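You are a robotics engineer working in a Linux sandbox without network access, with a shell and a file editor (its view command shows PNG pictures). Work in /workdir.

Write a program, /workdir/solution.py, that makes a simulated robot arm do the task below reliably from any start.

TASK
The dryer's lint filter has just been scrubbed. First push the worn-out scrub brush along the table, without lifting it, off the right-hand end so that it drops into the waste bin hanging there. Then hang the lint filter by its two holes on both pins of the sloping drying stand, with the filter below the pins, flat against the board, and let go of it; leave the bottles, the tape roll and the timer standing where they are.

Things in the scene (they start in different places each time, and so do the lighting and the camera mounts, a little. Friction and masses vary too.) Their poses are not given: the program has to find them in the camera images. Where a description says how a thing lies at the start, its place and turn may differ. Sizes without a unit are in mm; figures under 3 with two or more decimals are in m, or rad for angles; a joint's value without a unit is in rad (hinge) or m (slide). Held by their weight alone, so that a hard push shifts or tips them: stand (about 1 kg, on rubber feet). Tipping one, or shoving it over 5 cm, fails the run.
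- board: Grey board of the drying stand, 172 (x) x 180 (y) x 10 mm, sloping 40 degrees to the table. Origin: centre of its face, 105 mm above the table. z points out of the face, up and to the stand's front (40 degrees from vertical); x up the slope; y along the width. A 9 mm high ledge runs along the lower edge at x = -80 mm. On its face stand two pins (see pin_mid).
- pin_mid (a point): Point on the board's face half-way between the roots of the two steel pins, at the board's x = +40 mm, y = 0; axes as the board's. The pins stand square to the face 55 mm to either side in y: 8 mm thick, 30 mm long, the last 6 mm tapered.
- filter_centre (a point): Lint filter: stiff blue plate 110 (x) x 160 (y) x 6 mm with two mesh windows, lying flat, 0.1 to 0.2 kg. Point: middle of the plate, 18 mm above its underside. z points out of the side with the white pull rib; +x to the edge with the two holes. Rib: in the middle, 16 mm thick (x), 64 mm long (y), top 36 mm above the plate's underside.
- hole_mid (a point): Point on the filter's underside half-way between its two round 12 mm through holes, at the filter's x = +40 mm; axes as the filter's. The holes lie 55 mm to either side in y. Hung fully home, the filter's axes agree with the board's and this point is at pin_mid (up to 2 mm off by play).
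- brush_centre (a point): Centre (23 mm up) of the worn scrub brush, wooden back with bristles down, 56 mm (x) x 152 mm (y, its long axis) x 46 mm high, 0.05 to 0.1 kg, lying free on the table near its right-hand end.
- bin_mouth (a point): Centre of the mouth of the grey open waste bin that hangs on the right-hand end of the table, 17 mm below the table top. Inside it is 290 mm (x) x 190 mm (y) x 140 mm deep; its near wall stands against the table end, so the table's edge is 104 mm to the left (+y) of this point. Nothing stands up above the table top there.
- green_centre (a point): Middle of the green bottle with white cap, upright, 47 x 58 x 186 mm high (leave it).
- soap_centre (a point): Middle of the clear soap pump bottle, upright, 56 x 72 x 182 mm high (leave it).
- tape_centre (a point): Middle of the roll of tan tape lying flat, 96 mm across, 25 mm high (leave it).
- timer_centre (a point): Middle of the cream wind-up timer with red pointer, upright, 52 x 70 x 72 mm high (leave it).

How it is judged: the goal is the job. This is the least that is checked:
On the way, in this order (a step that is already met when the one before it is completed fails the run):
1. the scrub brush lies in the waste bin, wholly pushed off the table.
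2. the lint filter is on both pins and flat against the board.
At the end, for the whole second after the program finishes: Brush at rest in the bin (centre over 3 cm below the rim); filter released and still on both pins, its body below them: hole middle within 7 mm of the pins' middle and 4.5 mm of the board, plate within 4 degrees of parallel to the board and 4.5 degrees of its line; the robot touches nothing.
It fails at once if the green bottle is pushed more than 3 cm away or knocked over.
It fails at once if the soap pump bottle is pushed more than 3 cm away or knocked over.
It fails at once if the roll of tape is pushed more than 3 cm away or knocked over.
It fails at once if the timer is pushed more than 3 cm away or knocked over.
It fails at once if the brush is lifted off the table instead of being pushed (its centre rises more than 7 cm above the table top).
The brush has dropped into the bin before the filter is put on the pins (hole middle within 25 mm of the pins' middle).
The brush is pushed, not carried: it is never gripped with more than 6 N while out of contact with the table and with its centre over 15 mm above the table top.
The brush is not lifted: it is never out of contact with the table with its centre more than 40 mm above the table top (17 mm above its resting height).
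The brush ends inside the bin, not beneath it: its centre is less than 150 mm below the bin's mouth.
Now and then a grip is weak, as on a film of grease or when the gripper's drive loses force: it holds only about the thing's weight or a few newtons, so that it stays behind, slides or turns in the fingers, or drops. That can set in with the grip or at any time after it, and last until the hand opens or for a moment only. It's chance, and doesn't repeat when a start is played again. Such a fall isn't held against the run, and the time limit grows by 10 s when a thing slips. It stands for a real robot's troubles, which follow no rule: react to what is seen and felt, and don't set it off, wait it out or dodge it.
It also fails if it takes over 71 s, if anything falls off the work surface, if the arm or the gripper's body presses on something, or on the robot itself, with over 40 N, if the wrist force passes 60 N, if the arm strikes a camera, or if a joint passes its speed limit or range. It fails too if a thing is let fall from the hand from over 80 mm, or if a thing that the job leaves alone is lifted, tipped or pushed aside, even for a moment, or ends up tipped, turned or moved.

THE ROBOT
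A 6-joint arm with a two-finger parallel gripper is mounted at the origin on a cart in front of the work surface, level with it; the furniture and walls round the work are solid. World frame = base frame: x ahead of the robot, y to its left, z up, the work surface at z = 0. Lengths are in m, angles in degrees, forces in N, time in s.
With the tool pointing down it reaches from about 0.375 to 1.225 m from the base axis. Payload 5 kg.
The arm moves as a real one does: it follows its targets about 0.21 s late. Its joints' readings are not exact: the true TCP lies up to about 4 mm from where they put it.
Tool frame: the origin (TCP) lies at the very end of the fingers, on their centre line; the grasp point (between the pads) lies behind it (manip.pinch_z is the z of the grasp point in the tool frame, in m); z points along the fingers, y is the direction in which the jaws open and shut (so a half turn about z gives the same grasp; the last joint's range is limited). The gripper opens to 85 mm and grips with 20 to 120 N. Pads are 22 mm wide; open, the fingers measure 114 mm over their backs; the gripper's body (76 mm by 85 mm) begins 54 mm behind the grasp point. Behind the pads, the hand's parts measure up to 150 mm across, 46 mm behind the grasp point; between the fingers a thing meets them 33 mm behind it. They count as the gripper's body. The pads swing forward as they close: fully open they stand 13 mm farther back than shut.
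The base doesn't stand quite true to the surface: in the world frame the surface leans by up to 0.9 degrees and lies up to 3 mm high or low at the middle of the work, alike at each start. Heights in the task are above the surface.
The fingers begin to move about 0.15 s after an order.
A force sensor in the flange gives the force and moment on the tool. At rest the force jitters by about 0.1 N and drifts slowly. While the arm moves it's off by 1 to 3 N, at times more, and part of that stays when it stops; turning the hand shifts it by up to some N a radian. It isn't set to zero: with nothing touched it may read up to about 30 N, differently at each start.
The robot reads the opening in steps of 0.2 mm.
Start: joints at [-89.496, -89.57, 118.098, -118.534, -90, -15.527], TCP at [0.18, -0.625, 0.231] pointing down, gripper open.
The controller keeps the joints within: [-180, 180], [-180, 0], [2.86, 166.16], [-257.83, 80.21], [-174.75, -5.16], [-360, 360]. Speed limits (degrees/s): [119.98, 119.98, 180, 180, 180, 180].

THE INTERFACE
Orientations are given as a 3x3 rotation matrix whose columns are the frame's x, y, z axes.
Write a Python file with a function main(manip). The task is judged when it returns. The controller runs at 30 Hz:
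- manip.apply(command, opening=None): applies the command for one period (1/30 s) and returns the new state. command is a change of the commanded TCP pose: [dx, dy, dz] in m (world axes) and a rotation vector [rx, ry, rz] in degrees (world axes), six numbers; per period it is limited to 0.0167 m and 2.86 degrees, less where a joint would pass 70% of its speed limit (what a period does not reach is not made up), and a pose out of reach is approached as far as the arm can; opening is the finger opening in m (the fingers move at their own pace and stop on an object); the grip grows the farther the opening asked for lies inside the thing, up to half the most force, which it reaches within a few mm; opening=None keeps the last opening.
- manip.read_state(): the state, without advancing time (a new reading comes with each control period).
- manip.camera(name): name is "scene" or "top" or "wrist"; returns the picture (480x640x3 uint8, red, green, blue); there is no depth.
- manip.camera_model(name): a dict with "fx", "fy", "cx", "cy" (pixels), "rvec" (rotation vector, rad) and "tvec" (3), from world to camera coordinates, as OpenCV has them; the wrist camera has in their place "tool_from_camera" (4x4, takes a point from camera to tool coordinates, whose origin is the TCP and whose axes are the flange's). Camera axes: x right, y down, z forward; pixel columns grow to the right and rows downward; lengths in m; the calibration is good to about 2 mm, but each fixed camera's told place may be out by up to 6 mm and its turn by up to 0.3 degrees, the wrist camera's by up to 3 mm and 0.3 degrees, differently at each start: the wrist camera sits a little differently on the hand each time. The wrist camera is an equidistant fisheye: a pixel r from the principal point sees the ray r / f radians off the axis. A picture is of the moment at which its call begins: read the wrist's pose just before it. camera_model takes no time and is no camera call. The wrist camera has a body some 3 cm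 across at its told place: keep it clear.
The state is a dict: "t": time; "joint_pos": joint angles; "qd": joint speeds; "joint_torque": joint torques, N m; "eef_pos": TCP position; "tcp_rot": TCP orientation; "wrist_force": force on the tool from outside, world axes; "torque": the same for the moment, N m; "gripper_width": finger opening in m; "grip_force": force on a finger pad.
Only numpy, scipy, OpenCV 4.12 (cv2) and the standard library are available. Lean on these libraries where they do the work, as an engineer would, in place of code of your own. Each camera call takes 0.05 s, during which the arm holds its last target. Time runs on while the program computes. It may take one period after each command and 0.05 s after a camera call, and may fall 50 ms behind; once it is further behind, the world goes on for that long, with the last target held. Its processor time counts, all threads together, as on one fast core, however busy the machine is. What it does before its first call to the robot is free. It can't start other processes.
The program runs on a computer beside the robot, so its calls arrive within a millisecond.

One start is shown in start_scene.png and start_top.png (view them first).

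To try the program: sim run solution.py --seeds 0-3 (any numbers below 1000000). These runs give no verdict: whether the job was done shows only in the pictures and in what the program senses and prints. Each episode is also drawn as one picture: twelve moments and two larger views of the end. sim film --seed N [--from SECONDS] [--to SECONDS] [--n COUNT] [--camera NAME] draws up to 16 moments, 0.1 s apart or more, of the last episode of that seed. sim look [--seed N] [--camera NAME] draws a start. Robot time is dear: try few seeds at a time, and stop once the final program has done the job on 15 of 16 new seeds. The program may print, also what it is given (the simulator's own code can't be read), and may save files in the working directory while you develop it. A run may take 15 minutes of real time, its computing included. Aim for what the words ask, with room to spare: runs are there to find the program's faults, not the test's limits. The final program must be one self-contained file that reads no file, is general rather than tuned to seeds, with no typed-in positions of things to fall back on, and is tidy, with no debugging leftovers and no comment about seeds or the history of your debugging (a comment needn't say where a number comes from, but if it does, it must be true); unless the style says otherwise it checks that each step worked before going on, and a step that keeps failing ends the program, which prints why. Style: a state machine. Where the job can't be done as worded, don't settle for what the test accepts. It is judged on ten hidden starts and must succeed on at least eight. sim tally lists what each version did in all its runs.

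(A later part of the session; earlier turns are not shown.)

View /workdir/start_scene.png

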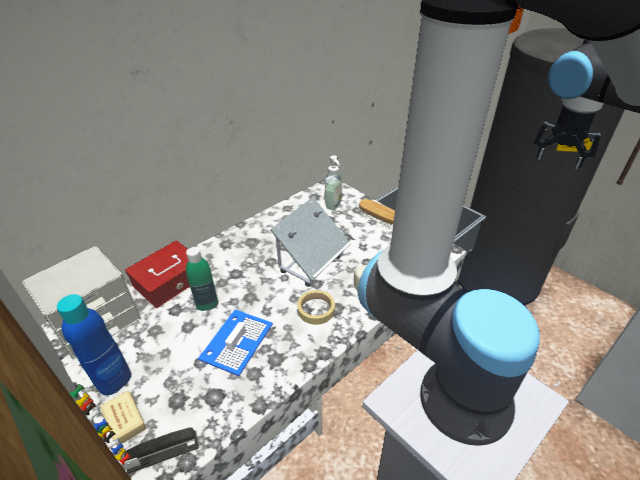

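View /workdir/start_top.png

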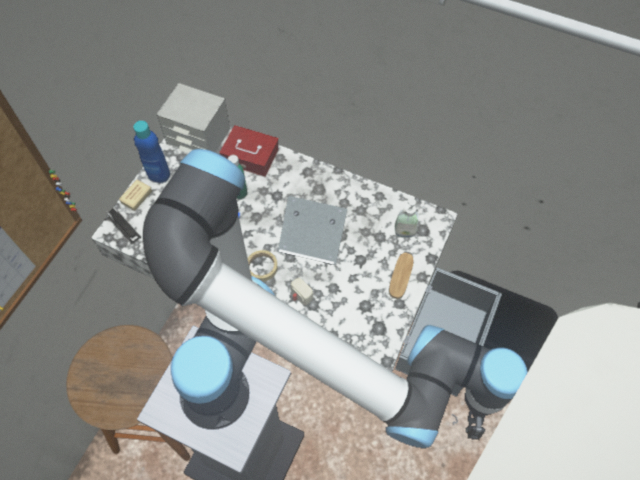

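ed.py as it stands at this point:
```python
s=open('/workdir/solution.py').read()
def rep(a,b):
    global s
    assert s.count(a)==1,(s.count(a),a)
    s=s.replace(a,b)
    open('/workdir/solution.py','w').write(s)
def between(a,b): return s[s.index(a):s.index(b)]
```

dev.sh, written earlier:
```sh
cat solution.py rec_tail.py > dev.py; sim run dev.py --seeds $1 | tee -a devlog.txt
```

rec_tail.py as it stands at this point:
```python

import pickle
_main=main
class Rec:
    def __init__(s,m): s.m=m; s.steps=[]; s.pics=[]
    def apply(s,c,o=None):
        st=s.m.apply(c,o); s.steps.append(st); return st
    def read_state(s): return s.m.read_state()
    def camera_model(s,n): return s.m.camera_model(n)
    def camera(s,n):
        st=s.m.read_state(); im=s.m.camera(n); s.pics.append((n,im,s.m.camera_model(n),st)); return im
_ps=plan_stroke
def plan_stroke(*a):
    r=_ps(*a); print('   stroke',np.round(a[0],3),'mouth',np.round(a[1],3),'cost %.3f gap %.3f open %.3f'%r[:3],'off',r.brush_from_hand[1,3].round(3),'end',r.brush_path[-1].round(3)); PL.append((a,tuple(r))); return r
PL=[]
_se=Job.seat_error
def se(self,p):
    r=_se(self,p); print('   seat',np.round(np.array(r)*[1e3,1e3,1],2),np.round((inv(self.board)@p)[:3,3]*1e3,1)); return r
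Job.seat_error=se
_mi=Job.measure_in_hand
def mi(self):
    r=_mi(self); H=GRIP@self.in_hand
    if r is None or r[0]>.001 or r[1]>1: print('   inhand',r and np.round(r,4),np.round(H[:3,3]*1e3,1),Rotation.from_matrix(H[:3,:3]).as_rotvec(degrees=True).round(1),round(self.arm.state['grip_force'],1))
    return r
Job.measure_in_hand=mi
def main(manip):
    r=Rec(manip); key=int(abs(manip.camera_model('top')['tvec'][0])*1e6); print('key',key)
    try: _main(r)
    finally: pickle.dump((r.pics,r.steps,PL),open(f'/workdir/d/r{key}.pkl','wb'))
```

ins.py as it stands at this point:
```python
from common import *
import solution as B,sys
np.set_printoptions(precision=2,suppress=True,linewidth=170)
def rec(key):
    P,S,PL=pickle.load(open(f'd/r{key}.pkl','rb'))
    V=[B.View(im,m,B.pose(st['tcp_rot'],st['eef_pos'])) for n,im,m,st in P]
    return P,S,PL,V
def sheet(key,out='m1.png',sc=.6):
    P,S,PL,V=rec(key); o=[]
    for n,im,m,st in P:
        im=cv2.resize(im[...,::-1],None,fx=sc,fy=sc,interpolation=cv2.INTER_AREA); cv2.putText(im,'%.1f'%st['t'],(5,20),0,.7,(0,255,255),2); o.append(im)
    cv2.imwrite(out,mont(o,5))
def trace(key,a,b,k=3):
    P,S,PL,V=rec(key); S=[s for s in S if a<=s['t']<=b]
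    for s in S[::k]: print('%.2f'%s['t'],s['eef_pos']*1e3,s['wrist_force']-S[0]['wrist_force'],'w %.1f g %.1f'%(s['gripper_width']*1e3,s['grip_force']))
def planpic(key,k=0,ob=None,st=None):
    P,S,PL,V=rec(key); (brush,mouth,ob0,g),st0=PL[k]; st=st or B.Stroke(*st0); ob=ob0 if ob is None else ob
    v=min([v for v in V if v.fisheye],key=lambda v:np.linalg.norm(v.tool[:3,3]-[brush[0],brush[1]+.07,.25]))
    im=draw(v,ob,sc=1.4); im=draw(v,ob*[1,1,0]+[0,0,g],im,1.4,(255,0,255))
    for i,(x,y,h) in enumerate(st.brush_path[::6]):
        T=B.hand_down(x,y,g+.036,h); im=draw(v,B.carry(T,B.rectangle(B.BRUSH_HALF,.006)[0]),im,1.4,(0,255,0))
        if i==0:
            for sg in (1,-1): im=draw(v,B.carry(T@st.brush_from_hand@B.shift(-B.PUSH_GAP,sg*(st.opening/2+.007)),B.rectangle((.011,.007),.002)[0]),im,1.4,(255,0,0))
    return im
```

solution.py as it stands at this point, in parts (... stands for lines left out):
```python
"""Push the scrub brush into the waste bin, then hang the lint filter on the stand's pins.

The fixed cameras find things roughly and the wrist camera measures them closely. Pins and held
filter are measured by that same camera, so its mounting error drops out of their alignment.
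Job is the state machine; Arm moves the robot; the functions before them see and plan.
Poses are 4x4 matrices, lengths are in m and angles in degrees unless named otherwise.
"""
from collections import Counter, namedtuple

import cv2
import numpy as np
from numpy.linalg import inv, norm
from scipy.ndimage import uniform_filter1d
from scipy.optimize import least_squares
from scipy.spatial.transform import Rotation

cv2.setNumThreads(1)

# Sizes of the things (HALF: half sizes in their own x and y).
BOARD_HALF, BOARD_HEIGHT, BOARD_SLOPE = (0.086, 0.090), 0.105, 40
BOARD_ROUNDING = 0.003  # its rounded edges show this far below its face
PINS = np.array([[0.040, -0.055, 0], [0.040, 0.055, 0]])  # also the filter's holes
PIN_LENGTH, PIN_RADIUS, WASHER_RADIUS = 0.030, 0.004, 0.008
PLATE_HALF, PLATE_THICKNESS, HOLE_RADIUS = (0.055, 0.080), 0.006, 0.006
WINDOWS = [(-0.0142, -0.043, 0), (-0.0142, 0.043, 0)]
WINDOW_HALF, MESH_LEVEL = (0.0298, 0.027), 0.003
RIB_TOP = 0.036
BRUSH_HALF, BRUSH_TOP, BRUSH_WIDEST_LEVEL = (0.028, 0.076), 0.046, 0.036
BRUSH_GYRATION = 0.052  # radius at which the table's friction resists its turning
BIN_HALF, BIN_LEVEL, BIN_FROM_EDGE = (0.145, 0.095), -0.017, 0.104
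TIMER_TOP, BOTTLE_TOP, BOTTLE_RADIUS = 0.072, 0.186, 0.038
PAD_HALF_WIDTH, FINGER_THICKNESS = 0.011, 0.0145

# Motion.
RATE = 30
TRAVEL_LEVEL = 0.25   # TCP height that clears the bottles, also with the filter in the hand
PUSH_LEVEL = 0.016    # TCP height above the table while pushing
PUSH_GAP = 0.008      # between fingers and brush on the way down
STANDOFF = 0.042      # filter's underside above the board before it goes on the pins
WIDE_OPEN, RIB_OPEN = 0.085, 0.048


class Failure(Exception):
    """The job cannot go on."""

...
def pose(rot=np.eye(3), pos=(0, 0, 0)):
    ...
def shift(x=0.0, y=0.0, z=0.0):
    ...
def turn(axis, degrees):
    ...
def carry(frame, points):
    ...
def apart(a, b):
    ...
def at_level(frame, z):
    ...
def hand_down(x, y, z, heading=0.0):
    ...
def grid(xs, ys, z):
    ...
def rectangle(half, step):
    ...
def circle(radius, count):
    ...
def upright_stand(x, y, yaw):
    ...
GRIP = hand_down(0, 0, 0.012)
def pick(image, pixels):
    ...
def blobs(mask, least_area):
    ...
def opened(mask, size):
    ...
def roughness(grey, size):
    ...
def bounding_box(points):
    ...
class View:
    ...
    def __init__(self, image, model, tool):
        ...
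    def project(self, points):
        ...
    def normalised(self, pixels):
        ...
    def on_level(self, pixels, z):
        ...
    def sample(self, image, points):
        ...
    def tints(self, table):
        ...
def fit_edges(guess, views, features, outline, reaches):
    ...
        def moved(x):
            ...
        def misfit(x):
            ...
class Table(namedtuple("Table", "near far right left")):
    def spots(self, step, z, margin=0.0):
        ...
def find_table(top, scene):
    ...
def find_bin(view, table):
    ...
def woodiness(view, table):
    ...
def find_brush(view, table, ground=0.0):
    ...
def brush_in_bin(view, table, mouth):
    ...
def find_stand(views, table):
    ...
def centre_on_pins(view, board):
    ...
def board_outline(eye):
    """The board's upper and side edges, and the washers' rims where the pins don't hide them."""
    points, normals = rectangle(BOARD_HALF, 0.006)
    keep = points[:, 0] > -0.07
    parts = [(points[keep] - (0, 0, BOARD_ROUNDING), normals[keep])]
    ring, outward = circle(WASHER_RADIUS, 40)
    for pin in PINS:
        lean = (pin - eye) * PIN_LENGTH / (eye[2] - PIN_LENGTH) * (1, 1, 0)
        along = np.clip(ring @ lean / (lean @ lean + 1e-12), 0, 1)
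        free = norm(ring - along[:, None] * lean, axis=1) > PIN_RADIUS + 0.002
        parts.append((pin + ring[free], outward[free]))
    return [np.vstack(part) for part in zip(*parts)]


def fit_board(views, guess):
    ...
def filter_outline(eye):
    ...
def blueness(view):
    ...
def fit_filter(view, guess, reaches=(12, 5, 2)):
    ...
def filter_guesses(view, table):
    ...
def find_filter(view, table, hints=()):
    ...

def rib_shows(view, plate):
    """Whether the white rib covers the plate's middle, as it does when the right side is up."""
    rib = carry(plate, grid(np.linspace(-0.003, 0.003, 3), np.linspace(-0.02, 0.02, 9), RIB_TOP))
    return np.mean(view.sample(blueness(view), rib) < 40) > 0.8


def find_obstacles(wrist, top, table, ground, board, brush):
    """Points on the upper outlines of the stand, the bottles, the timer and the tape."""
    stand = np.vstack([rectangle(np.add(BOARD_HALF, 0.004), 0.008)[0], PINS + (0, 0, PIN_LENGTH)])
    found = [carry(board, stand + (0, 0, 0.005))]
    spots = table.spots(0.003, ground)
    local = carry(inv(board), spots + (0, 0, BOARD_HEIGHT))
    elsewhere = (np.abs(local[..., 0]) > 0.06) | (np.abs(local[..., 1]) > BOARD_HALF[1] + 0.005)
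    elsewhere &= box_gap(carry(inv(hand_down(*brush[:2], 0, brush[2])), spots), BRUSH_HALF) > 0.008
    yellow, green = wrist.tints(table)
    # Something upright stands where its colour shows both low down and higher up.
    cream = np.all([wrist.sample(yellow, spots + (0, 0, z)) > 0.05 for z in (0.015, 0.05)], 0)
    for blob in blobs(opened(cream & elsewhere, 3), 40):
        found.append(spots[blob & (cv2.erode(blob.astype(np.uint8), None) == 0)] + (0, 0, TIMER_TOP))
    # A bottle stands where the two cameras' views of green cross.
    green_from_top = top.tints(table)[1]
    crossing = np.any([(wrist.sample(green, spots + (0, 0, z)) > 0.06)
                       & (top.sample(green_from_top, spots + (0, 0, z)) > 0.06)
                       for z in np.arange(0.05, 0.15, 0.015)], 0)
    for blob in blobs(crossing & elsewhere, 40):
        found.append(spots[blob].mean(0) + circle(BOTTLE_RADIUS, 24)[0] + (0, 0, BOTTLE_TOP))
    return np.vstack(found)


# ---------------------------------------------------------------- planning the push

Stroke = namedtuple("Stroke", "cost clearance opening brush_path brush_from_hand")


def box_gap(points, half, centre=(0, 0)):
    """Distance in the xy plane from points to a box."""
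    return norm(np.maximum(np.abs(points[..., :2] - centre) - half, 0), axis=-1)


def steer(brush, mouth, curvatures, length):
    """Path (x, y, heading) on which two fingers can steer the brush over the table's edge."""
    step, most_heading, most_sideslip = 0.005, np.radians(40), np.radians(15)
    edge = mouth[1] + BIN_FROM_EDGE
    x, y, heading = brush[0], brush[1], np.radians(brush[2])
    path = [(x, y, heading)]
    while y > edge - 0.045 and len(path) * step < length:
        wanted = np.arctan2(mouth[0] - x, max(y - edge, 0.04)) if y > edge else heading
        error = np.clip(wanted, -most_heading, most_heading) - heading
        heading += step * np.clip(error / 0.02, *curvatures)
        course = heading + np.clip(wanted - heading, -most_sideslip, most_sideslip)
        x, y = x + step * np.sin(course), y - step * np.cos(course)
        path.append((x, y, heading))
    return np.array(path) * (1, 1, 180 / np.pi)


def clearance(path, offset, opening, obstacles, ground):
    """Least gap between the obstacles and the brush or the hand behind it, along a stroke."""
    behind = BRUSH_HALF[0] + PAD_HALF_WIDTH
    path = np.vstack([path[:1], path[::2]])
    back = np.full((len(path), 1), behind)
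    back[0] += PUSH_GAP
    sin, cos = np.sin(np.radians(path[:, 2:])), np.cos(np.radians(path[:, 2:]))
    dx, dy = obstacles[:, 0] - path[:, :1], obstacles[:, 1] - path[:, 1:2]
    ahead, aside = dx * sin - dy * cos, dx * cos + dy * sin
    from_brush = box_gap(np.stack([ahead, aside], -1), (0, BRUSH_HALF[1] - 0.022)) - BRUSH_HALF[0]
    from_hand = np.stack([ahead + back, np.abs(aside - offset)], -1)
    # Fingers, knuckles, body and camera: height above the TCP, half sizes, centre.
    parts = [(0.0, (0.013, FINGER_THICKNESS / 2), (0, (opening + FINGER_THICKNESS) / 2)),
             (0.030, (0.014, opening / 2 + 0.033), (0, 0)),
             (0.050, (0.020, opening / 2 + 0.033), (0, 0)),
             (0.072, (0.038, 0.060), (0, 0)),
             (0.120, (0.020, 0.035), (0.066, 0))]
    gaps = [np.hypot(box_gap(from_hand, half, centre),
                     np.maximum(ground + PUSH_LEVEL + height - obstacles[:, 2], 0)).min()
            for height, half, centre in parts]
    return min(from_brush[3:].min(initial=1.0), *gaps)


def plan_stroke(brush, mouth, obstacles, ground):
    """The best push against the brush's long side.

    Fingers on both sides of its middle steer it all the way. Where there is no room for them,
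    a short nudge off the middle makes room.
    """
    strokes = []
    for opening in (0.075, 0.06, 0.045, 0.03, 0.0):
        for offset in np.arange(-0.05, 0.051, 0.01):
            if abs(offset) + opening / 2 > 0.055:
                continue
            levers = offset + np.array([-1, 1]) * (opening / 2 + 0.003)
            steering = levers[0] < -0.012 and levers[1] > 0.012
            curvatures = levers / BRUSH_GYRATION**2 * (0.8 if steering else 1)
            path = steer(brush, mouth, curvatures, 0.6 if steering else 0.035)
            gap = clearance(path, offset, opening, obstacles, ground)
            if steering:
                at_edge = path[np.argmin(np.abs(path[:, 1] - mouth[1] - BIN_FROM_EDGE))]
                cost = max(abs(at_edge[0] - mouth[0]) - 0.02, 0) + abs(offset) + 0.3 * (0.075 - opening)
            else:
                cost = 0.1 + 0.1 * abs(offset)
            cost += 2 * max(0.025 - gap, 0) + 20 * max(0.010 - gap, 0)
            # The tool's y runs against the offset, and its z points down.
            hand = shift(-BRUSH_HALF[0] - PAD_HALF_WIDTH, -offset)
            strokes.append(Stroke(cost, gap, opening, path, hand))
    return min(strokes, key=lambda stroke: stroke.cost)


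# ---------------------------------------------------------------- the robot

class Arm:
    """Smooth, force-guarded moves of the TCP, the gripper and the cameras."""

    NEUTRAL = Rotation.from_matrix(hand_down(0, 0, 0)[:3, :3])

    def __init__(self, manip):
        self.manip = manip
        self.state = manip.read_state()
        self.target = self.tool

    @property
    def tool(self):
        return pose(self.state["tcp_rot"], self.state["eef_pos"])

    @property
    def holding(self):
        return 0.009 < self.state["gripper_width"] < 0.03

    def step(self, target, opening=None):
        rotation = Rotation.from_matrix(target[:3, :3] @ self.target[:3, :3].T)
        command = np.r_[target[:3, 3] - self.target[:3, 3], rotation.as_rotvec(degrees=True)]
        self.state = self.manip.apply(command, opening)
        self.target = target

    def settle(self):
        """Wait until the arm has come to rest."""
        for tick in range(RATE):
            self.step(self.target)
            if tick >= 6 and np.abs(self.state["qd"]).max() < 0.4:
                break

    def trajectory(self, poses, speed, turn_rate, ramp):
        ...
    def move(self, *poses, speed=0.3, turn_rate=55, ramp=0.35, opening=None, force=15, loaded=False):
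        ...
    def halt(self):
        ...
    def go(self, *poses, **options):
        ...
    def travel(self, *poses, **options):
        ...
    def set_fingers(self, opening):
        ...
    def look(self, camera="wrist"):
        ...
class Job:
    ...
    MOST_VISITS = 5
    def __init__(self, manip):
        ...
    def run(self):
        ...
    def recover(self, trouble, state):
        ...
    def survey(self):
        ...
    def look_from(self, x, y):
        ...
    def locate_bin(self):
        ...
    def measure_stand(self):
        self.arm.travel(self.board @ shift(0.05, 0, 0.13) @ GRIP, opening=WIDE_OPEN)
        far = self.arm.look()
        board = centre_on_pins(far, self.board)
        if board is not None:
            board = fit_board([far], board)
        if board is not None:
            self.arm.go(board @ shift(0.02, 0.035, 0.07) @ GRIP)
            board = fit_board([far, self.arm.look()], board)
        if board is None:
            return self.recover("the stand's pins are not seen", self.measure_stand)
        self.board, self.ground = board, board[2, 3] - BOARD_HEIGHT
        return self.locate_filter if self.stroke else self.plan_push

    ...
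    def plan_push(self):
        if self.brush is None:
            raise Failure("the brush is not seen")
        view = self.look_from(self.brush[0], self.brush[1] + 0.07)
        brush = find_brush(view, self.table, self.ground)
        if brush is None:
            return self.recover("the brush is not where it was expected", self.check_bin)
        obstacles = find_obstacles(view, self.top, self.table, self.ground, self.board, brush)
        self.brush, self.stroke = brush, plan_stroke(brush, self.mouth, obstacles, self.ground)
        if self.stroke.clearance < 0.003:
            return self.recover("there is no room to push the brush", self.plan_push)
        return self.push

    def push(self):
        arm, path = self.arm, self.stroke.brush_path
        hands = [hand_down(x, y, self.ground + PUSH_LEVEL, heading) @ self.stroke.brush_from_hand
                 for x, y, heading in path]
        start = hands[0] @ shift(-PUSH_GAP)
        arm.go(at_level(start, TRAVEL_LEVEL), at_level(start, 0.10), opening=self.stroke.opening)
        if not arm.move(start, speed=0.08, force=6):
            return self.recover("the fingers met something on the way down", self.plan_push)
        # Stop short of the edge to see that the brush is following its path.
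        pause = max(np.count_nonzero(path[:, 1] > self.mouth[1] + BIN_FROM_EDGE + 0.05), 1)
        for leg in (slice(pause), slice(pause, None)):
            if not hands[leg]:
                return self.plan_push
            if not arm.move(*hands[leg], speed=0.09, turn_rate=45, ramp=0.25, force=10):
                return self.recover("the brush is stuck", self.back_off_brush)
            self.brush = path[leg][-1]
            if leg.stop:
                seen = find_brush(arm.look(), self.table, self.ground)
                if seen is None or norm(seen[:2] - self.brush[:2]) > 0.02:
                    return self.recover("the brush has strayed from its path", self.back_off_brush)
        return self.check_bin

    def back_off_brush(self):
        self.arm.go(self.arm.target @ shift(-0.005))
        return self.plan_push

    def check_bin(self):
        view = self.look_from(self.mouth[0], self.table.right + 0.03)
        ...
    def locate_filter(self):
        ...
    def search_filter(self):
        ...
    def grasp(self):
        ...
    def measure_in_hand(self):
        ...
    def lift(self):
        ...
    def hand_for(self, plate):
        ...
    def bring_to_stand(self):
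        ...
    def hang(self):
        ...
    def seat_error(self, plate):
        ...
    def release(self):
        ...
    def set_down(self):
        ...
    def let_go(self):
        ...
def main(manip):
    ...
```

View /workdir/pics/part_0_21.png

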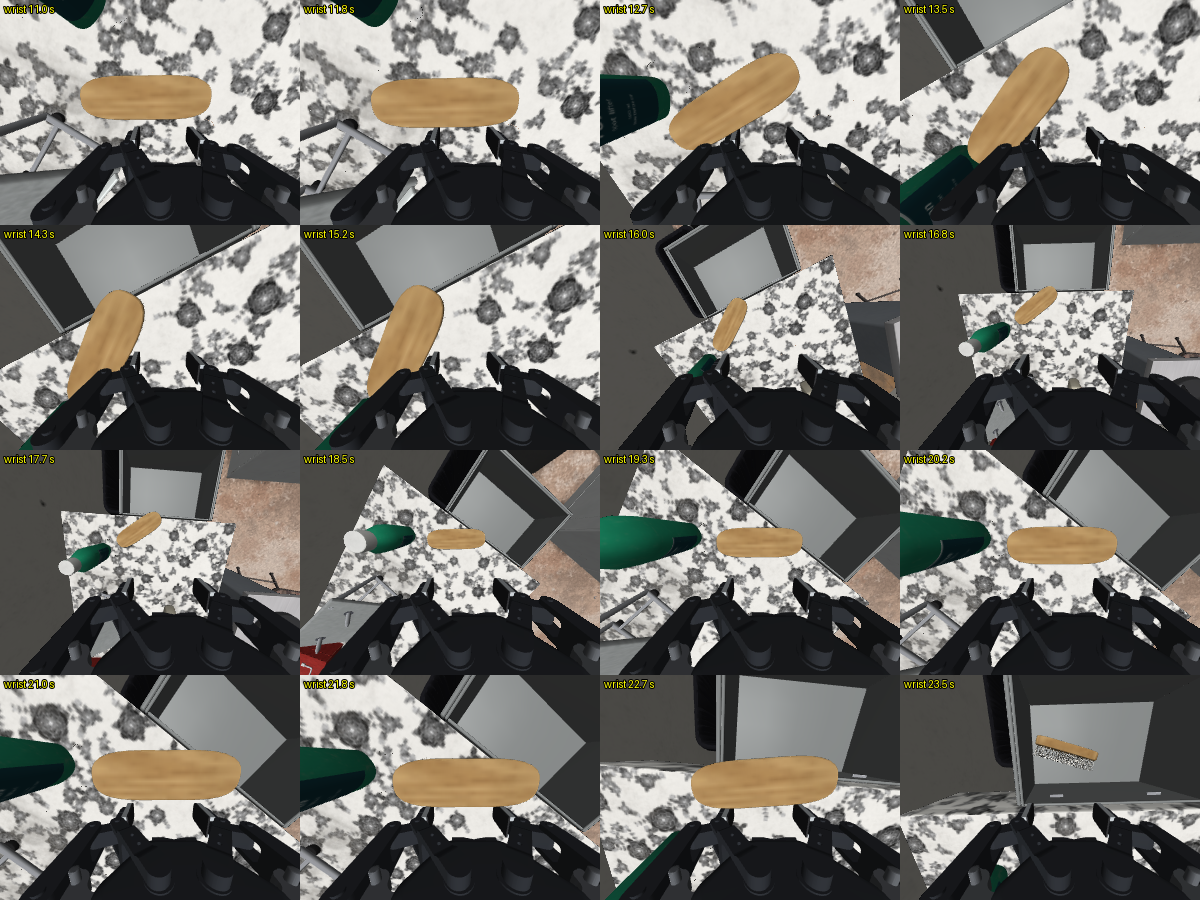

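```bash
cd /workdir; python3 - <<'E'
from ed import *
import ed
rep("BOARD_ROUNDING = 0.003 ","BOARD_ROUNDING = 0.002 ")
rep("PIN_LENGTH, PIN_RADIUS, WASHER_RADIUS = 0.030, 0.004, 0.008","PIN_LENGTH, PIN_RADIUS, WASHER_RADIUS, WASHER_TOP = 0.030, 0.004, 0.008, 0.0007")
rep("parts.append((pin + ring[free], outward[free]))","parts.append((pin + ring[free] + (0, 0, WASHER_TOP), outward[free]))")
rep("from collections import","import math\nfrom collections import")
rep(between("def find_obstacles","# ---------------------------------------------------------------- the robot"),'''def find_obstacles(wrist, top, table, ground, board, brush):
    """Points on the upper outlines of the stand, the bottles, the timer and the tape."""
    edge = rectangle(np.add(BOARD_HALF, 0.002), 0.008)[0]
    edge[:, 2] = np.where(edge[:, 0] < -0.075, LEDGE_TOP, 0.002)
    found = [carry(board, np.vstack([edge, PINS + (0, 0, PIN_LENGTH)]))]
    spots = table.spots(0.003, ground)
    on_stand = np.abs(carry(inv(board), spots + (0, 0, BOARD_HEIGHT))[..., :2]) < (0.06, 0.095)
    on_brush = np.abs(carry(inv(hand_down(*brush[:2], 0, brush[2])), spots)[..., :2]) < np.add(BRUSH_HALF, 0.008)
    elsewhere = ~on_stand.all(2) & ~on_brush.all(2)
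    yellow, green = wrist.tints(table)
    # Something upright stands where its colour shows both low down and higher up.
    cream = np.all([wrist.sample(yellow, spots + (0, 0, z)) > 0.04 for z in (0.015, 0.05)], 0)
    pointer = wrist.sample(green, spots + (0, 0, TIMER_TOP / 2)) < -0.5
    for blob in blobs(opened((cream | pointer) & elsewhere, 3), 40):
        rim = blob & (cv2.erode(blob.astype(np.uint8), None) == 0)
        found.append(spots[rim] + (0, 0, TIMER_TOP))
    # A bottle stands where the two cameras' views of green cross.
    green_from_top = top.tints(table)[1]
    crossing = np.any([(wrist.sample(green, spots + (0, 0, z)) > 0.06)
                       & (top.sample(green_from_top, spots + (0, 0, z)) > 0.06)
                       for z in np.arange(0.05, 0.15, 0.015)], 0)
    for blob in blobs(crossing & elsewhere, 40):
        found.append(spots[blob].mean(0) + circle(BOTTLE_RADIUS, 24)[0] + (0, 0, BOTTLE_TOP))
    points = np.vstack(found)
    return points[(points[:, 1] < brush[1] + 0.18)]


# ---------------------------------------------------------------- planning the push
# The brush's frame is hand_down(x, y, z, heading): x is the way it is pushed, y runs along it.

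Stroke = namedtuple("Stroke", "cost clearance opening brush_path hand_in_brush")
PATH_STEP = 0.005


def clip(value, low, high):
    return min(max(value, low), high)


def steer(brush, mouth, levers, length):
    """Path (x, y, heading) towards the bin of a brush pushed between two places (y) on its side."""
    most_heading, most_sideslip = math.radians(40), math.radians(15)
    edge = mouth[1] + BIN_FROM_EDGE
    x, y, heading = brush[0], brush[1], math.radians(brush[2])
    path = [(x, y, heading)]
    while y > edge - 0.045 and len(path) * PATH_STEP < length:
        wanted = math.atan2(mouth[0] - x, max(y - edge, 0.04)) if y > edge else heading
        sideslip = clip(wanted - heading, -most_sideslip, most_sideslip) if levers[0] < levers[1] else 0
        # The moments that the fingers can give limit how tightly it turns.
        curvatures = [(lever * math.cos(sideslip) - BRUSH_HALF[0] * math.sin(sideslip)) / BRUSH_GYRATION**2
                      for lever in levers]
        heading += PATH_STEP * clip((clip(wanted, -most_heading, most_heading) - heading) / 0.02, *curvatures)
        x, y = x + PATH_STEP * math.sin(heading + sideslip), y - PATH_STEP * math.cos(heading + sideslip)
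        path.append((x, y, heading))
    return np.array(path) * (1, 1, 180 / np.pi)


def clearance(path, hand_in_brush, opening, obstacles):
    """Least gap that hand and brush leave to the obstacles (z above the TCP) during a stroke."""
    x, y, heading = np.vstack([path[:1], path[::3]]).T[..., None]
    sin, cos = np.sin(np.radians(heading)), np.cos(np.radians(heading))
    dx, dy = obstacles[:, 0] - x, obstacles[:, 1] - y
    local = np.stack([dx * sin - dy * cos, -dx * cos - dy * sin, np.zeros_like(dx)], -1)
    to_brush = np.hypot(local[..., 0], np.maximum(np.abs(local[..., 1]) - 0.054, 0)) - BRUSH_HALF[0]
    gaps = [to_brush[to_brush < to_brush[0] - 0.003].min(initial=1.0)]
    local = carry(inv(hand_in_brush), local)
    local[0, :, 0] += PUSH_GAP
    ahead, aside = local[..., 0], np.abs(local[..., 1])
    # Fingers, their links, knuckles, body and camera, as boxes without a top: centre, half sizes, bottom.
    for centre, half, bottom in [((0, (opening + FINGER_THICKNESS) / 2), (0.012, FINGER_THICKNESS / 2), 0),
                                 ((0, opening / 2 + 0.016), (0.014, 0.016), 0.035),
                                 ((0, 0), (0.020, opening / 4 + 0.054), 0.052),
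                                 ((0, 0), (0.038, 0.043), 0.072),
                                 ((0.066, 0), (0.020, 0.035), 0.120)]:
        beyond = np.stack(np.broadcast_arrays(np.abs(ahead - centre[0]) - half[0],
                                              np.abs(aside - centre[1]) - half[1], bottom - obstacles[:, 2]))
        gaps.append((norm(np.maximum(beyond, 0), axis=0) + np.minimum(beyond.max(0), 0)).min())
    return min(gaps)


def make_stroke(cost, path, hand_in_brush, opening, obstacles):
    gap = clearance(path, hand_in_brush, opening, obstacles)
    return Stroke(cost + 2 * max(0.025 - gap, 0) + 15 * max(0.012 - gap, 0), gap, opening, path, hand_in_brush)


def behind_brush(offset):
    return shift(-BRUSH_HALF[0] - PAD_HALF_WIDTH, offset)


def stroke_into_bin(brush, mouth, obstacles):
    """The best push all the way, with a finger on either side of the brush's middle."""
    strokes = []
    for opening, offsets in [(0.075, (-0.01, 0, 0.01)), (0.055, (-0.01, 0, 0.01)), (0.04, (0,))]:
        for offset in offsets:
            path = steer(brush, mouth, offset + np.array([-1, 1]) * (opening / 2 - 0.003), 0.6)
            miss = abs(path[np.argmin(np.abs(path[:, 1] - mouth[1] - BIN_FROM_EDGE)), 0] - mouth[0])
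            cost = max(miss - 0.02, 0) + 3 * max(miss - 0.05, 0) + abs(offset) + 0.6 * (0.075 - opening)
            strokes.append(make_stroke(cost, path, behind_brush(offset), opening, obstacles))
    return min(strokes, key=lambda stroke: stroke.cost)


def short_strokes(brush, mouth, obstacles):
    """Ways to make room first: sliding the brush lengthwise, or nudging its side with shut fingers."""
    along = np.array([math.cos(math.radians(brush[2])), math.sin(math.radians(brush[2])), 0])
    for sign in (1, -1):
        hand = turn("z", -90 * sign) @ shift(-BRUSH_HALF[1] - PAD_HALF_WIDTH)
        for length in (0.04, 0.07):
            path = brush + sign * along * np.arange(0, length + 1e-6, PATH_STEP)[:, None]
            if np.hypot(*path[-1, :2]) > LEAST_REACH and path[-1, 1] > mouth[1] + BIN_FROM_EDGE + 0.03:
                yield make_stroke(0.05, path, hand, 0.025, obstacles)
    for offset in np.arange(-0.045, 0.046, 0.015):
        lever = math.copysign(max(abs(offset) - 0.007, 0), offset)
        yield make_stroke(0.06, steer(brush, mouth, (lever, lever), 0.04), behind_brush(offset), 0.0, obstacles)


def plan_stroke(brush, mouth, obstacles, ground):
    """The next stroke: straight into the bin, or a short one if that makes the rest safer."""
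    obstacles = obstacles - (0, 0, ground + PUSH_LEVEL)
    best = stroke_into_bin(brush, mouth, obstacles)
    least = best.cost if best.clearance > LEAST_CLEARANCE else np.inf
    for first in short_strokes(brush, mouth, obstacles):
        if first.cost < least and first.clearance > LEAST_CLEARANCE:
            total = first.cost + stroke_into_bin(first.brush_path[-1], mouth, obstacles).cost
            if total < least:
                least, best = total, first
    return best


''')
rep("PINS = np","LEDGE_TOP = 0.009\nPINS = np")
rep("STANDOFF = ","LEAST_CLEARANCE = 0.003\nLEAST_REACH = 0.38\nSTANDOFF = ")
rep("self.stroke.clearance < 0.003","self.stroke.clearance <= LEAST_CLEARANCE")
rep(between("        hands = [hand_down","    def back_off_brush"),'''        hands = [hand_down(x, y, self.ground + PUSH_LEVEL, heading) @ self.stroke.hand_in_brush
                 for x, y, heading in path]
        start = hands[0] @ shift(-PUSH_GAP)
        arm.go(at_level(start, TRAVEL_LEVEL), at_level(start, 0.10), opening=self.stroke.opening)
        if not arm.move(start, speed=0.08, force=6):
            return self.recover("the fingers met something on the way down", self.plan_push)
        # Pause now and then, while the brush is clear of the edge, to see that it follows its path.
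        edge = self.mouth[1] + BIN_FROM_EDGE
        pauses = [i for i in range(10, len(path) - 1, 13) if path[i, 1] > edge + 0.03]
        for first, last in zip([0, *pauses], [*pauses, len(path) - 1]):
            self.brush = path[last]
            if not arm.move(*hands[first:last + 1], speed=0.1, turn_rate=50, ramp=0.2, force=10):
                self.brush = path[first]
                return self.recover("the brush is stuck", self.back_off_brush)
            if last in pauses:
                seen = find_brush(arm.look(), self.table, self.ground)
                if seen is None or norm(seen[:2] - path[last, :2]) > 0.02 or abs(seen[2] - path[last, 2]) > 15:
                    return self.recover("the brush has strayed from its path", self.back_off_brush)
        return self.check_bin if path[-1, 1] < edge else self.back_off_brush

''')
rep('''        return self.locate_filter if self.stroke else self.plan_push
''','''        return self.locate_filter if self.blocked else self.plan_push
''')
E
sed -i 's/brush_from_hand/hand_in_brush/g' rec_tail.py ins.py
python3 - <<'E'
s=open('/workdir/rec_tail.py').read()
s=s.replace("def main(manip):","""_fb=find_brush
def find_brush(v,*a):
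    r=_fb(v,*a)
    if v.fisheye and v.tool[2,3]<.1 and r is not None:
        T=inv(v.tool)@hand_down(r[0],r[1],0,r[2]); print('   brush in tool',(T[:2,3]*1e3).round(),round(np.degrees(np.arctan2(T[1,0],T[0,0]))))
    return r
_g=Job.lift
def lift(self):
    self.arm.look('top'); return _g(self)
Job.lift=lift
def main(manip):""").replace("    try: _main(r)","    try: _main(r); r.camera('scene')")
open('/workdir/rec_tail.py','w').write(s)
E
cat > t8.py <<'E'
from ins import *
import time
o=[]
for key in (251997,257869,294591,261624,266547,266819):
    P,S,PL,V=rec(key); (brush,mouth,ob,g),_=PL[0]
    tb=B.find_table(V[0],V[1]); b=B.centre_on_pins(V[3],B.find_stand(V[:2],tb)); b=B.fit_board(V[3:5],B.fit_board([V[3]],b))
    ob=B.find_obstacles(V[5],V[0],tb,g,b,brush); t=time.time(); st=B.plan_stroke(brush,mouth,ob,g)
    print(key,len(ob),round(time.time()-t,2),np.round(np.array(st[:3])*1e3),st.hand_in_brush[:2,3]*1e3,st.brush_path[-1]*[1e3,1e3,1],'direct',np.round(np.array(B.stroke_into_bin(brush,mouth,ob-(0,0,g+B.PUSH_LEVEL))[:3])*1e3))
    if len(st.brush_path)<16: print('   then',np.round(np.array(B.plan_stroke(st.brush_path[-1],mouth,ob,g)[:3])*1e3))
    o.append(planpic(key,0,ob,st)[:,:800])
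cv2.imwrite('m1.png',mont(o,3))
E
python3 t8.py
```

View /workdir/m1.png

```text
251997 344 0.06 [202.   5.   0.] [-39.  45.] [ 525.09 -249.24   25.46] direct [489. -15.  75.]
   then [139.   9.   0.]
257869 237 0.08 [74. 13. 25.] [-0. 87.] [ 457.12 -204.43  -37.87] direct [121.   6.  75.]
   then [30. 15. 75.]
294591 153 0.08 [79. 15.  0.] [-39.  15.] [ 604.53 -248.64   28.1 ] direct [198.   2.  75.]
   then [61. 20. 25.]
261624 195 0.06 [131.   9.   0.] [-39.   0.] [ 560.51 -191.31   29.05] direct [164.   6.  55.]
   then [25. 12. 75.]
266547 191 0.02 [ 1. 74. 75.] [-39.   0.] [ 491.02 -460.72   35.39] direct [ 1. 74. 75.]
266819 89 0.02 [ 0. 30. 75.] [-39.   0.] [ 580.47 -442.85   27.81] direct [ 0. 30. 75.]
```

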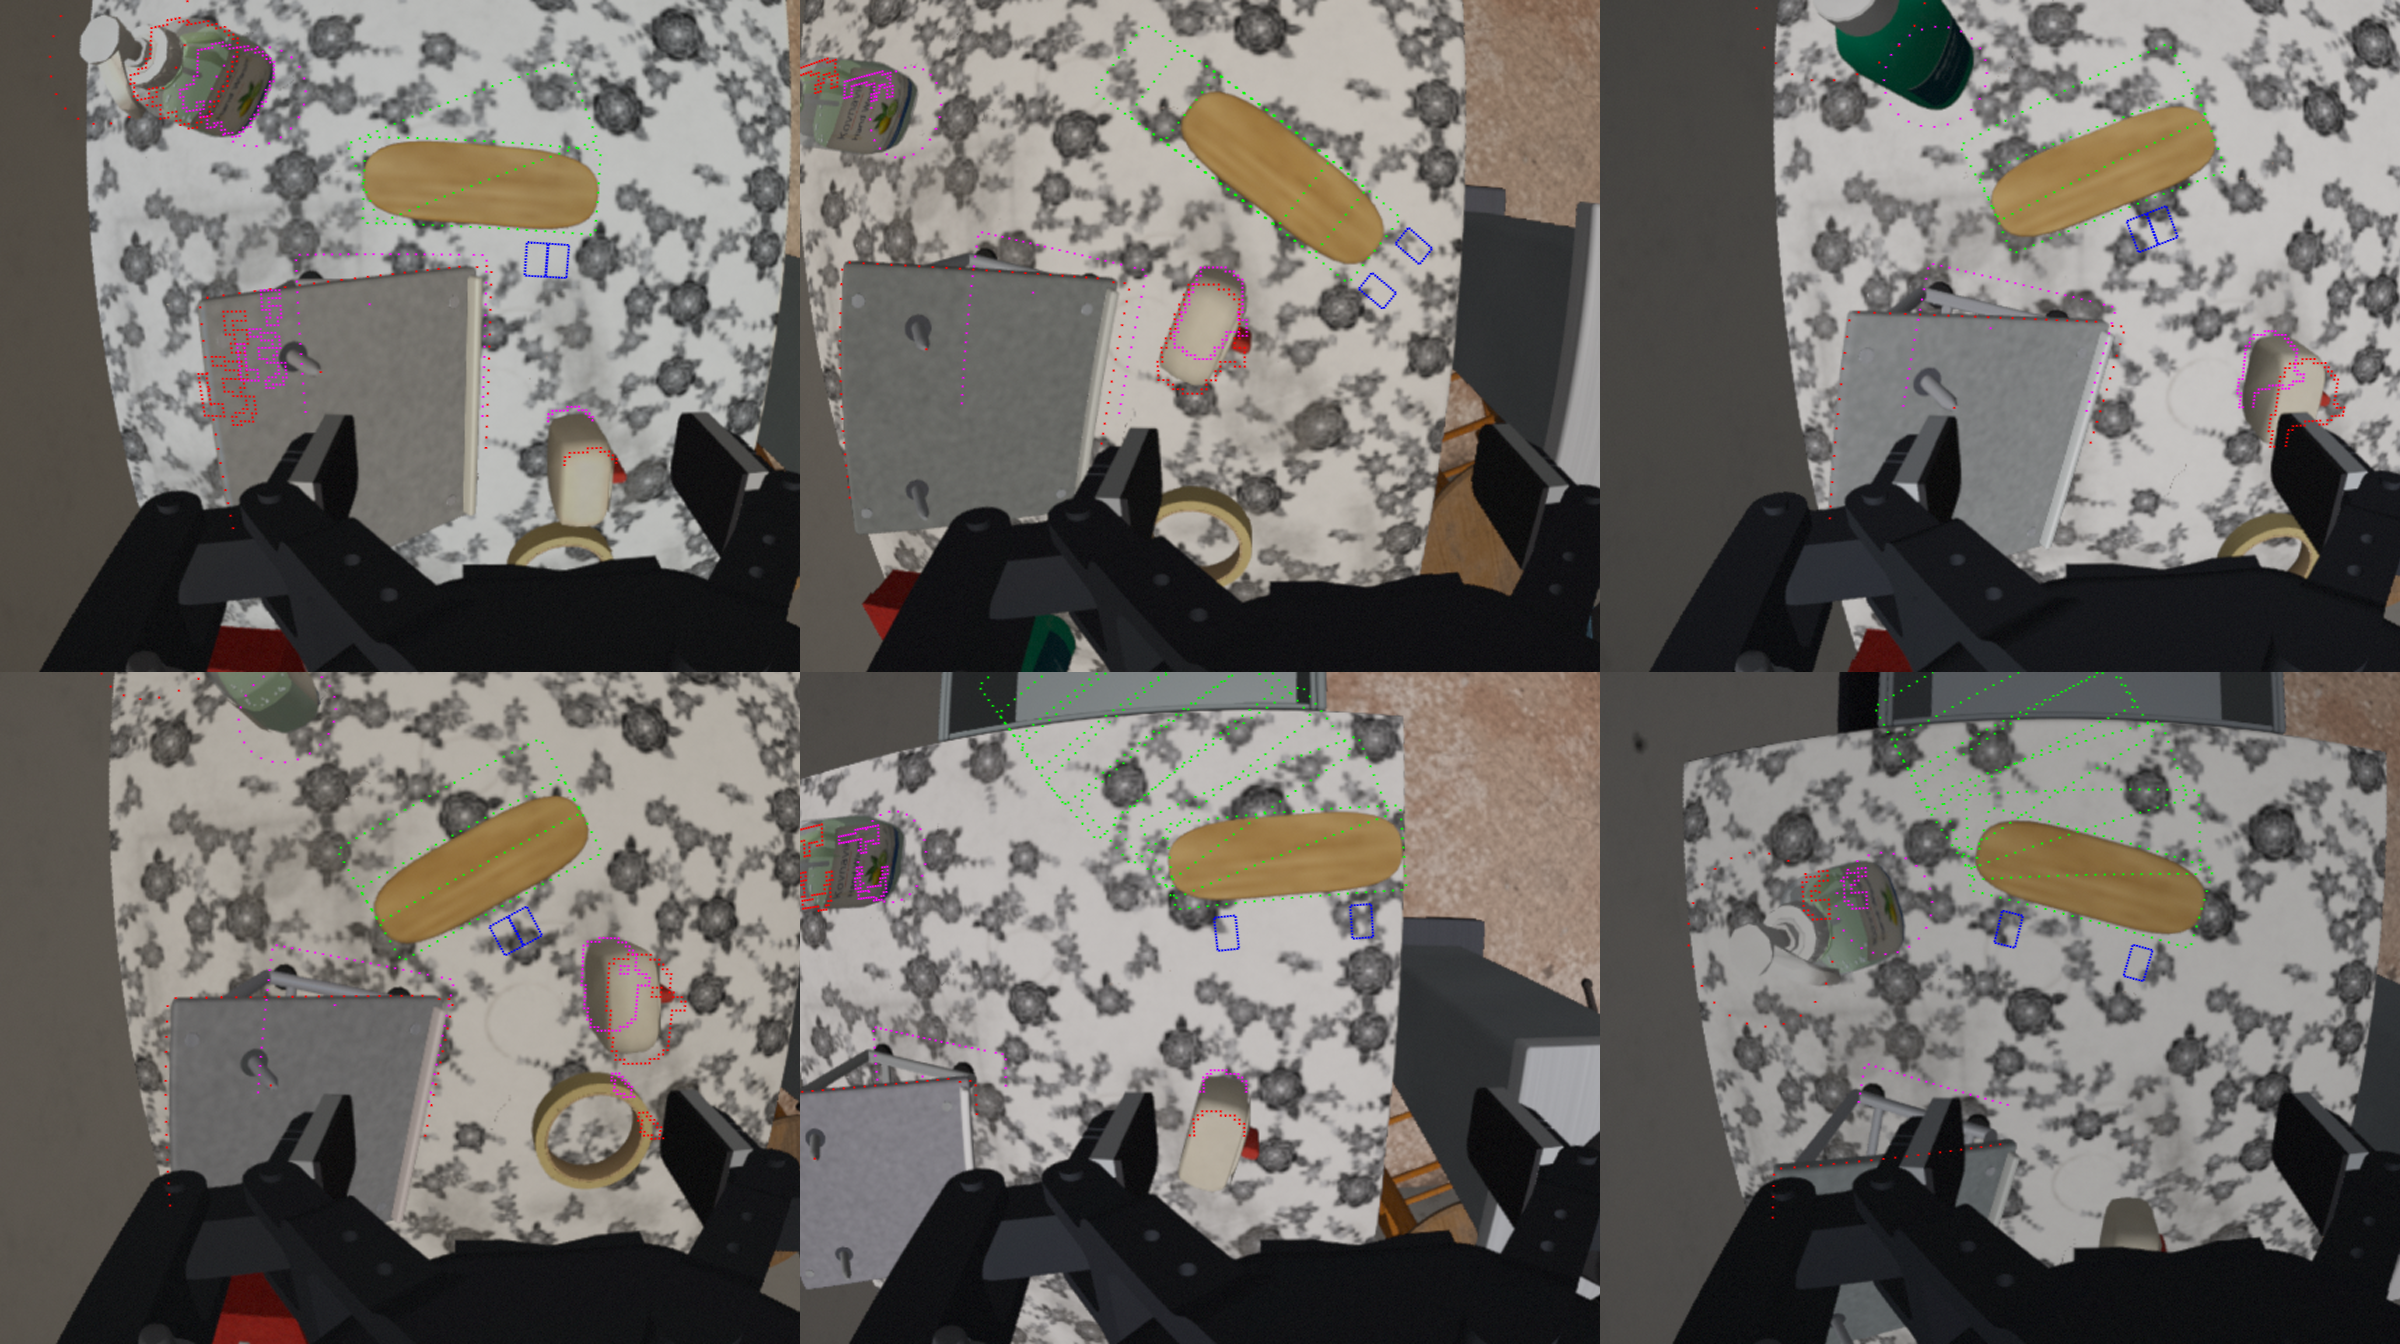

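```bash
cd /workdir; python3 - <<'E'
from ed import *
rep('''    # Fingers, their links, knuckles, body and camera, as boxes without a top: centre, half sizes, bottom.
''','''    # Fingers, links, inner and outer knuckles, body and camera, as boxes that reach up from a bottom.
''')
rep('''                                 ((0, 0), (0.020, opening / 4 + 0.054), 0.052),
''','''                                 ((0, 0), (0.020, opening / 2 + 0.015), 0.048),
                                 ((0, 0), (0.014, opening / 7 + 0.063), 0.057),
''')
E
cat > t9.py <<'E'
from ins import *
def seq(brush,mouth,ob,g):
    r=[]
    for k in range(5):
        st=B.plan_stroke(brush,mouth,ob,g); r.append('gap%.0f op%.0f @%s'%(st.clearance*1e3,st.opening*1e3,(st.hand_in_brush[:2,3]*1e3).round())); brush=st.brush_path[-1]
        if brush[1]<mouth[1]+.104: r.append('miss %.0f'%((brush[0]-mouth[0])*1e3)); break
    return r
for key in (251997,257869,294591,261624):
    P,S,PL,V=rec(key); (brush,mouth,ob,g),_=PL[0]
    tb=B.find_table(V[0],V[1]); b=B.centre_on_pins(V[3],B.find_stand(V[:2],tb)); b=B.fit_board(V[3:5],B.fit_board([V[3]],b))
    ob=B.find_obstacles(V[5],V[0],tb,g,b,brush); print(key,seq(brush,mouth,ob,g))
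for s in range(24):
    d=load(s)[0]; top,sc=[mkview(d,n,B) for n in ('top','scene')]
    tb=B.find_table(top,sc); br=B.find_brush(top,tb); b=B.find_stand([top,sc],tb)
    print(s,seq(br,np.array([tb.far-.34,tb.right-.104,0]),B.find_obstacles(top,top,tb,0,b,br),0))
E
python3 t9.py
```

```text
251997 ['gap5 op0 @[-39.  45.]', 'gap18 op0 @[-39.  30.]', 'gap8 op75 @[-39.   0.]', 'miss -8']
257869 ['gap12 op0 @[-39. -30.]', 'gap22 op75 @[-39.   0.]', 'miss 10']
294591 ['gap4 op75 @[-39.  10.]', 'miss -8']
261624 ['gap9 op55 @[-39.  10.]', 'miss 31']
0 ['gap25 op75 @[-39.   0.]', 'miss -1']
1 ['gap13 op75 @[-39.   0.]', 'miss -2']
2 ['gap20 op75 @[-39.   0.]', 'miss 3']
3 ['gap17 op75 @[-39.   0.]', 'miss -0']
4 ['gap21 op75 @[-39.   0.]', 'miss 5']
5 ['gap74 op75 @[-39.   0.]', 'miss 4']
6 ['gap16 op75 @[-39.   0.]', 'miss 7']
7 ['gap75 op75 @[-39.   0.]', 'miss 11']
8 ['gap43 op75 @[-39.   0.]', 'miss 3']
9 ['gap30 op75 @[-39.   0.]', 'miss 5']
10 ['gap5 op75 @[-39.  10.]', 'miss -4']
11 ['gap26 op75 @[-39.   0.]', 'miss 3']
12 ['gap18 op75 @[-39.   0.]', 'miss 2']
13 ['gap71 op75 @[-39.   0.]', 'miss 3']
14 ['gap12 op0 @[-39.  30.]', 'gap18 op75 @[-39.   0.]', 'miss -3']
15 ['gap18 op75 @[-39.   0.]', 'miss 3']
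16 ['gap76 op75 @[-39.   0.]', 'miss 3']
17 ['gap10 op0 @[-39.  45.]', 'gap11 op0 @[-39.  15.]', 'gap15 op75 @[-39.   0.]', 'miss -6']
18 ['gap10 op0 @[-39. -30.]', 'gap20 op75 @[-39.   0.]', 'miss 12']
19 ['gap80 op75 @[-39.   0.]', 'miss 6']
20 ['gap57 op75 @[-39.   0.]', 'miss 7']
21 ['gap19 op0 @[-39.  45.]', 'gap-28 op75 @[-39. -10.]', 'miss -11']
22 ['gap35 op75 @[-39.   0.]', 'miss -2']
23 ['gap17 op75 @[-39.   0.]', 'miss 6']
```

```bash
cd /workdir; sh dev.sh 14,17,18,21
```

```text
seed 14: ran (55.27 s, 0.28 s of it while the program computed)
  peaks (forces smoothed over 0.04 s; joint_speed as a share of its limit): {'wrist_N': 9.16, 'joint_speed': 0.43}
  printed:
    key 255741
      0.0 s  survey
      0.1 s  locate_bin
      2.5 s  measure_stand
      6.0 s  plan_push
       stroke [ 0.542 -0.174 -2.49 ] mouth [ 0.5   -0.518 -0.017] cost 0.060 gap 0.028 open 0.000 off 0.045 end [ 0.55  -0.207 25.692]
      7.9 s  push
     12.8 s  back_off_brush
     13.3 s  plan_push
       stroke [ 0.549 -0.205 24.228] mouth [ 0.5   -0.518 -0.017] cost 0.033 gap 0.013 open 0.075 off 0.01 end [ 0.497 -0.463 -9.651]
     15.5 s  push
       brush in tool [ 33. -10.] -1
       brush in tool [ 32. -10.] -1
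       brush in tool [ 32. -10.] 0
     24.5 s  check_bin
     26.3 s  locate_filter
     29.3 s  grasp
       inhand [0.0013 0.2146] [-1.3  0.1 -0.5] [-0.2 -0.1 -0.1] 59.4
     34.0 s  lift
       inhand None [-1.3  0.1 -0.5] [-0.2 -0.1 -0.1] 0.0
             the filter slips in the fingers
     35.2 s  set_down
     35.2 s  let_go
     36.8 s  locate_filter
     39.5 s  grasp
       inhand [0.0013 0.193 ] [-1.3  0.  -0.4] [-0.1 -0.1 -0.1] 59.5
     44.2 s  lift
     45.4 s  bring_to_stand
     48.9 s  hang
       seat [0.23 3.05 0.53] [ 0.  -0.2  2.4]
     52.0 s  release
       seat [2.09 2.18 2.88] [-2.  -0.5 -0.8]
    Done: the brush is in the bin and the filter hangs on both pins.
seed 17: ran (50.69 s, 0.39 s of it while the program computed)
  peaks (forces smoothed over 0.04 s; joint_speed as a share of its limit): {'wrist_N': 8.03, 'joint_speed': 0.46}
  printed:
    key 251997
      0.0 s  survey
      0.1 s  locate_bin
      2.5 s  measure_stand
      5.9 s  plan_push
       stroke [ 0.517 -0.215 -3.576] mouth [ 0.5   -0.52  -0.017] cost 0.221 gap 0.004 open 0.000 off 0.045 end [ 0.525 -0.249 24.605]
      7.8 s  push
     12.7 s  back_off_brush
     13.3 s  plan_push
       stroke [ 0.523 -0.25  21.371] mouth [ 0.5   -0.52  -0.017] cost 0.075 gap 0.018 open 0.000 off 0.03 end [ 0.541 -0.28  38.428]
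     15.5 s  push
     20.4 s  back_off_brush
     21.0 s  plan_push
       stroke [ 0.541 -0.28  37.875] mouth [ 0.5   -0.52  -0.017] cost 0.016 gap 0.017 open 0.075 off 0.0 end [  0.494  -0.462 -20.096]
     23.4 s  push
       brush in tool [37. -3.] -3
     30.8 s  check_bin
     32.8 s  locate_filter
     35.9 s  grasp
     40.1 s  lift
     41.3 s  bring_to_stand
     44.3 s  hang
       seat [0.15 0.85 0.09] [-0.1  0.   0.9]
     47.4 s  release
       seat [1.91 0.07 0.14] [-1.9 -0.2  0.1]
    Done: the brush is in the bin and the filter hangs on both pins.
seed 18: ran (48.05 s, 0.38 s of it while the program computed)
  peaks (forces smoothed over 0.04 s; joint_speed as a share of its limit): {'wrist_N': 9.02, 'joint_speed': 0.5}
  printed:
    key 257869
      0.0 s  survey
      0.1 s  locate_bin
      2.5 s  measure_stand
      6.1 s  plan_push
       stroke [  0.402  -0.162 -37.875] mouth [ 0.518 -0.516 -0.017] cost 0.085 gap 0.013 open 0.000 off -0.03 end [  0.376  -0.185 -54.932]
      8.1 s  push
     13.3 s  back_off_brush
     14.0 s  plan_push
       stroke [  0.377  -0.185 -53.13 ] mouth [ 0.518 -0.516 -0.017] cost 0.009 gap 0.022 open 0.075 off 0.0 end [ 0.529 -0.46  35.291]
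     16.6 s  push
       brush in tool [34.  2.] 3
       brush in tool [36.  3.] 5
       brush in tool [33.  2.] 2
       brush in tool [32.  1.] 0
     28.2 s  check_bin
     30.4 s  locate_filter
     33.4 s  grasp
       inhand [0.0011 0.3388] [-1.1 -0.  -0.2] [-0.1 -0.3 -0.2] 59.8
     37.5 s  lift
     38.6 s  bring_to_stand
     41.6 s  hang
       seat [0.24 0.74 0.14] [-0.2 -0.   0.8]
     44.7 s  release
       seat [1.97 0.65 0.21] [-1.9 -0.1  0.4]
    Done: the brush is in the bin and the filter hangs on both pins.
seed 21: ran (37.09 s, 0.23 s of it while the program computed)
  peaks (forces smoothed over 0.04 s; joint_speed as a share of its limit): {'wrist_N': 7.58, 'joint_speed': 0.42}
  printed:
    key 294591
      0.0 s  survey
      0.1 s  locate_bin
      2.5 s  measure_stand
      6.0 s  plan_push
       stroke [ 0.59  -0.217 22.166] mouth [ 0.498 -0.528 -0.017] cost 0.175 gap 0.004 open 0.075 off 0.01 end [  0.49   -0.473 -19.921]
      8.0 s  push
       brush in tool [ 36. -12.] -2
       brush in tool [ 36. -13.] -3
       brush in tool [ 35. -12.] 0
     17.1 s  check_bin
     19.1 s  locate_filter
     22.4 s  grasp
     26.4 s  lift
     27.6 s  bring_to_stand
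     30.8 s  hang
       seat [0.21 0.95 0.04] [-0.2 -0.   1. ]
     33.8 s  release
       seat [2.08 0.35 0.79] [-2.1 -0.  -0.4]
    Done: the brush is in the bin and the filter hangs on both pins.
seed 14 drawn, picture: /workdir/pics/film_37_14.png
seed 17 drawn, picture: /workdir/pics/film_37_17.png
seed 18 drawn, picture: /workdir/pics/film_37_18.png
seed 21 drawn, picture: /workdir/pics/film_37_21.png
4 run
```

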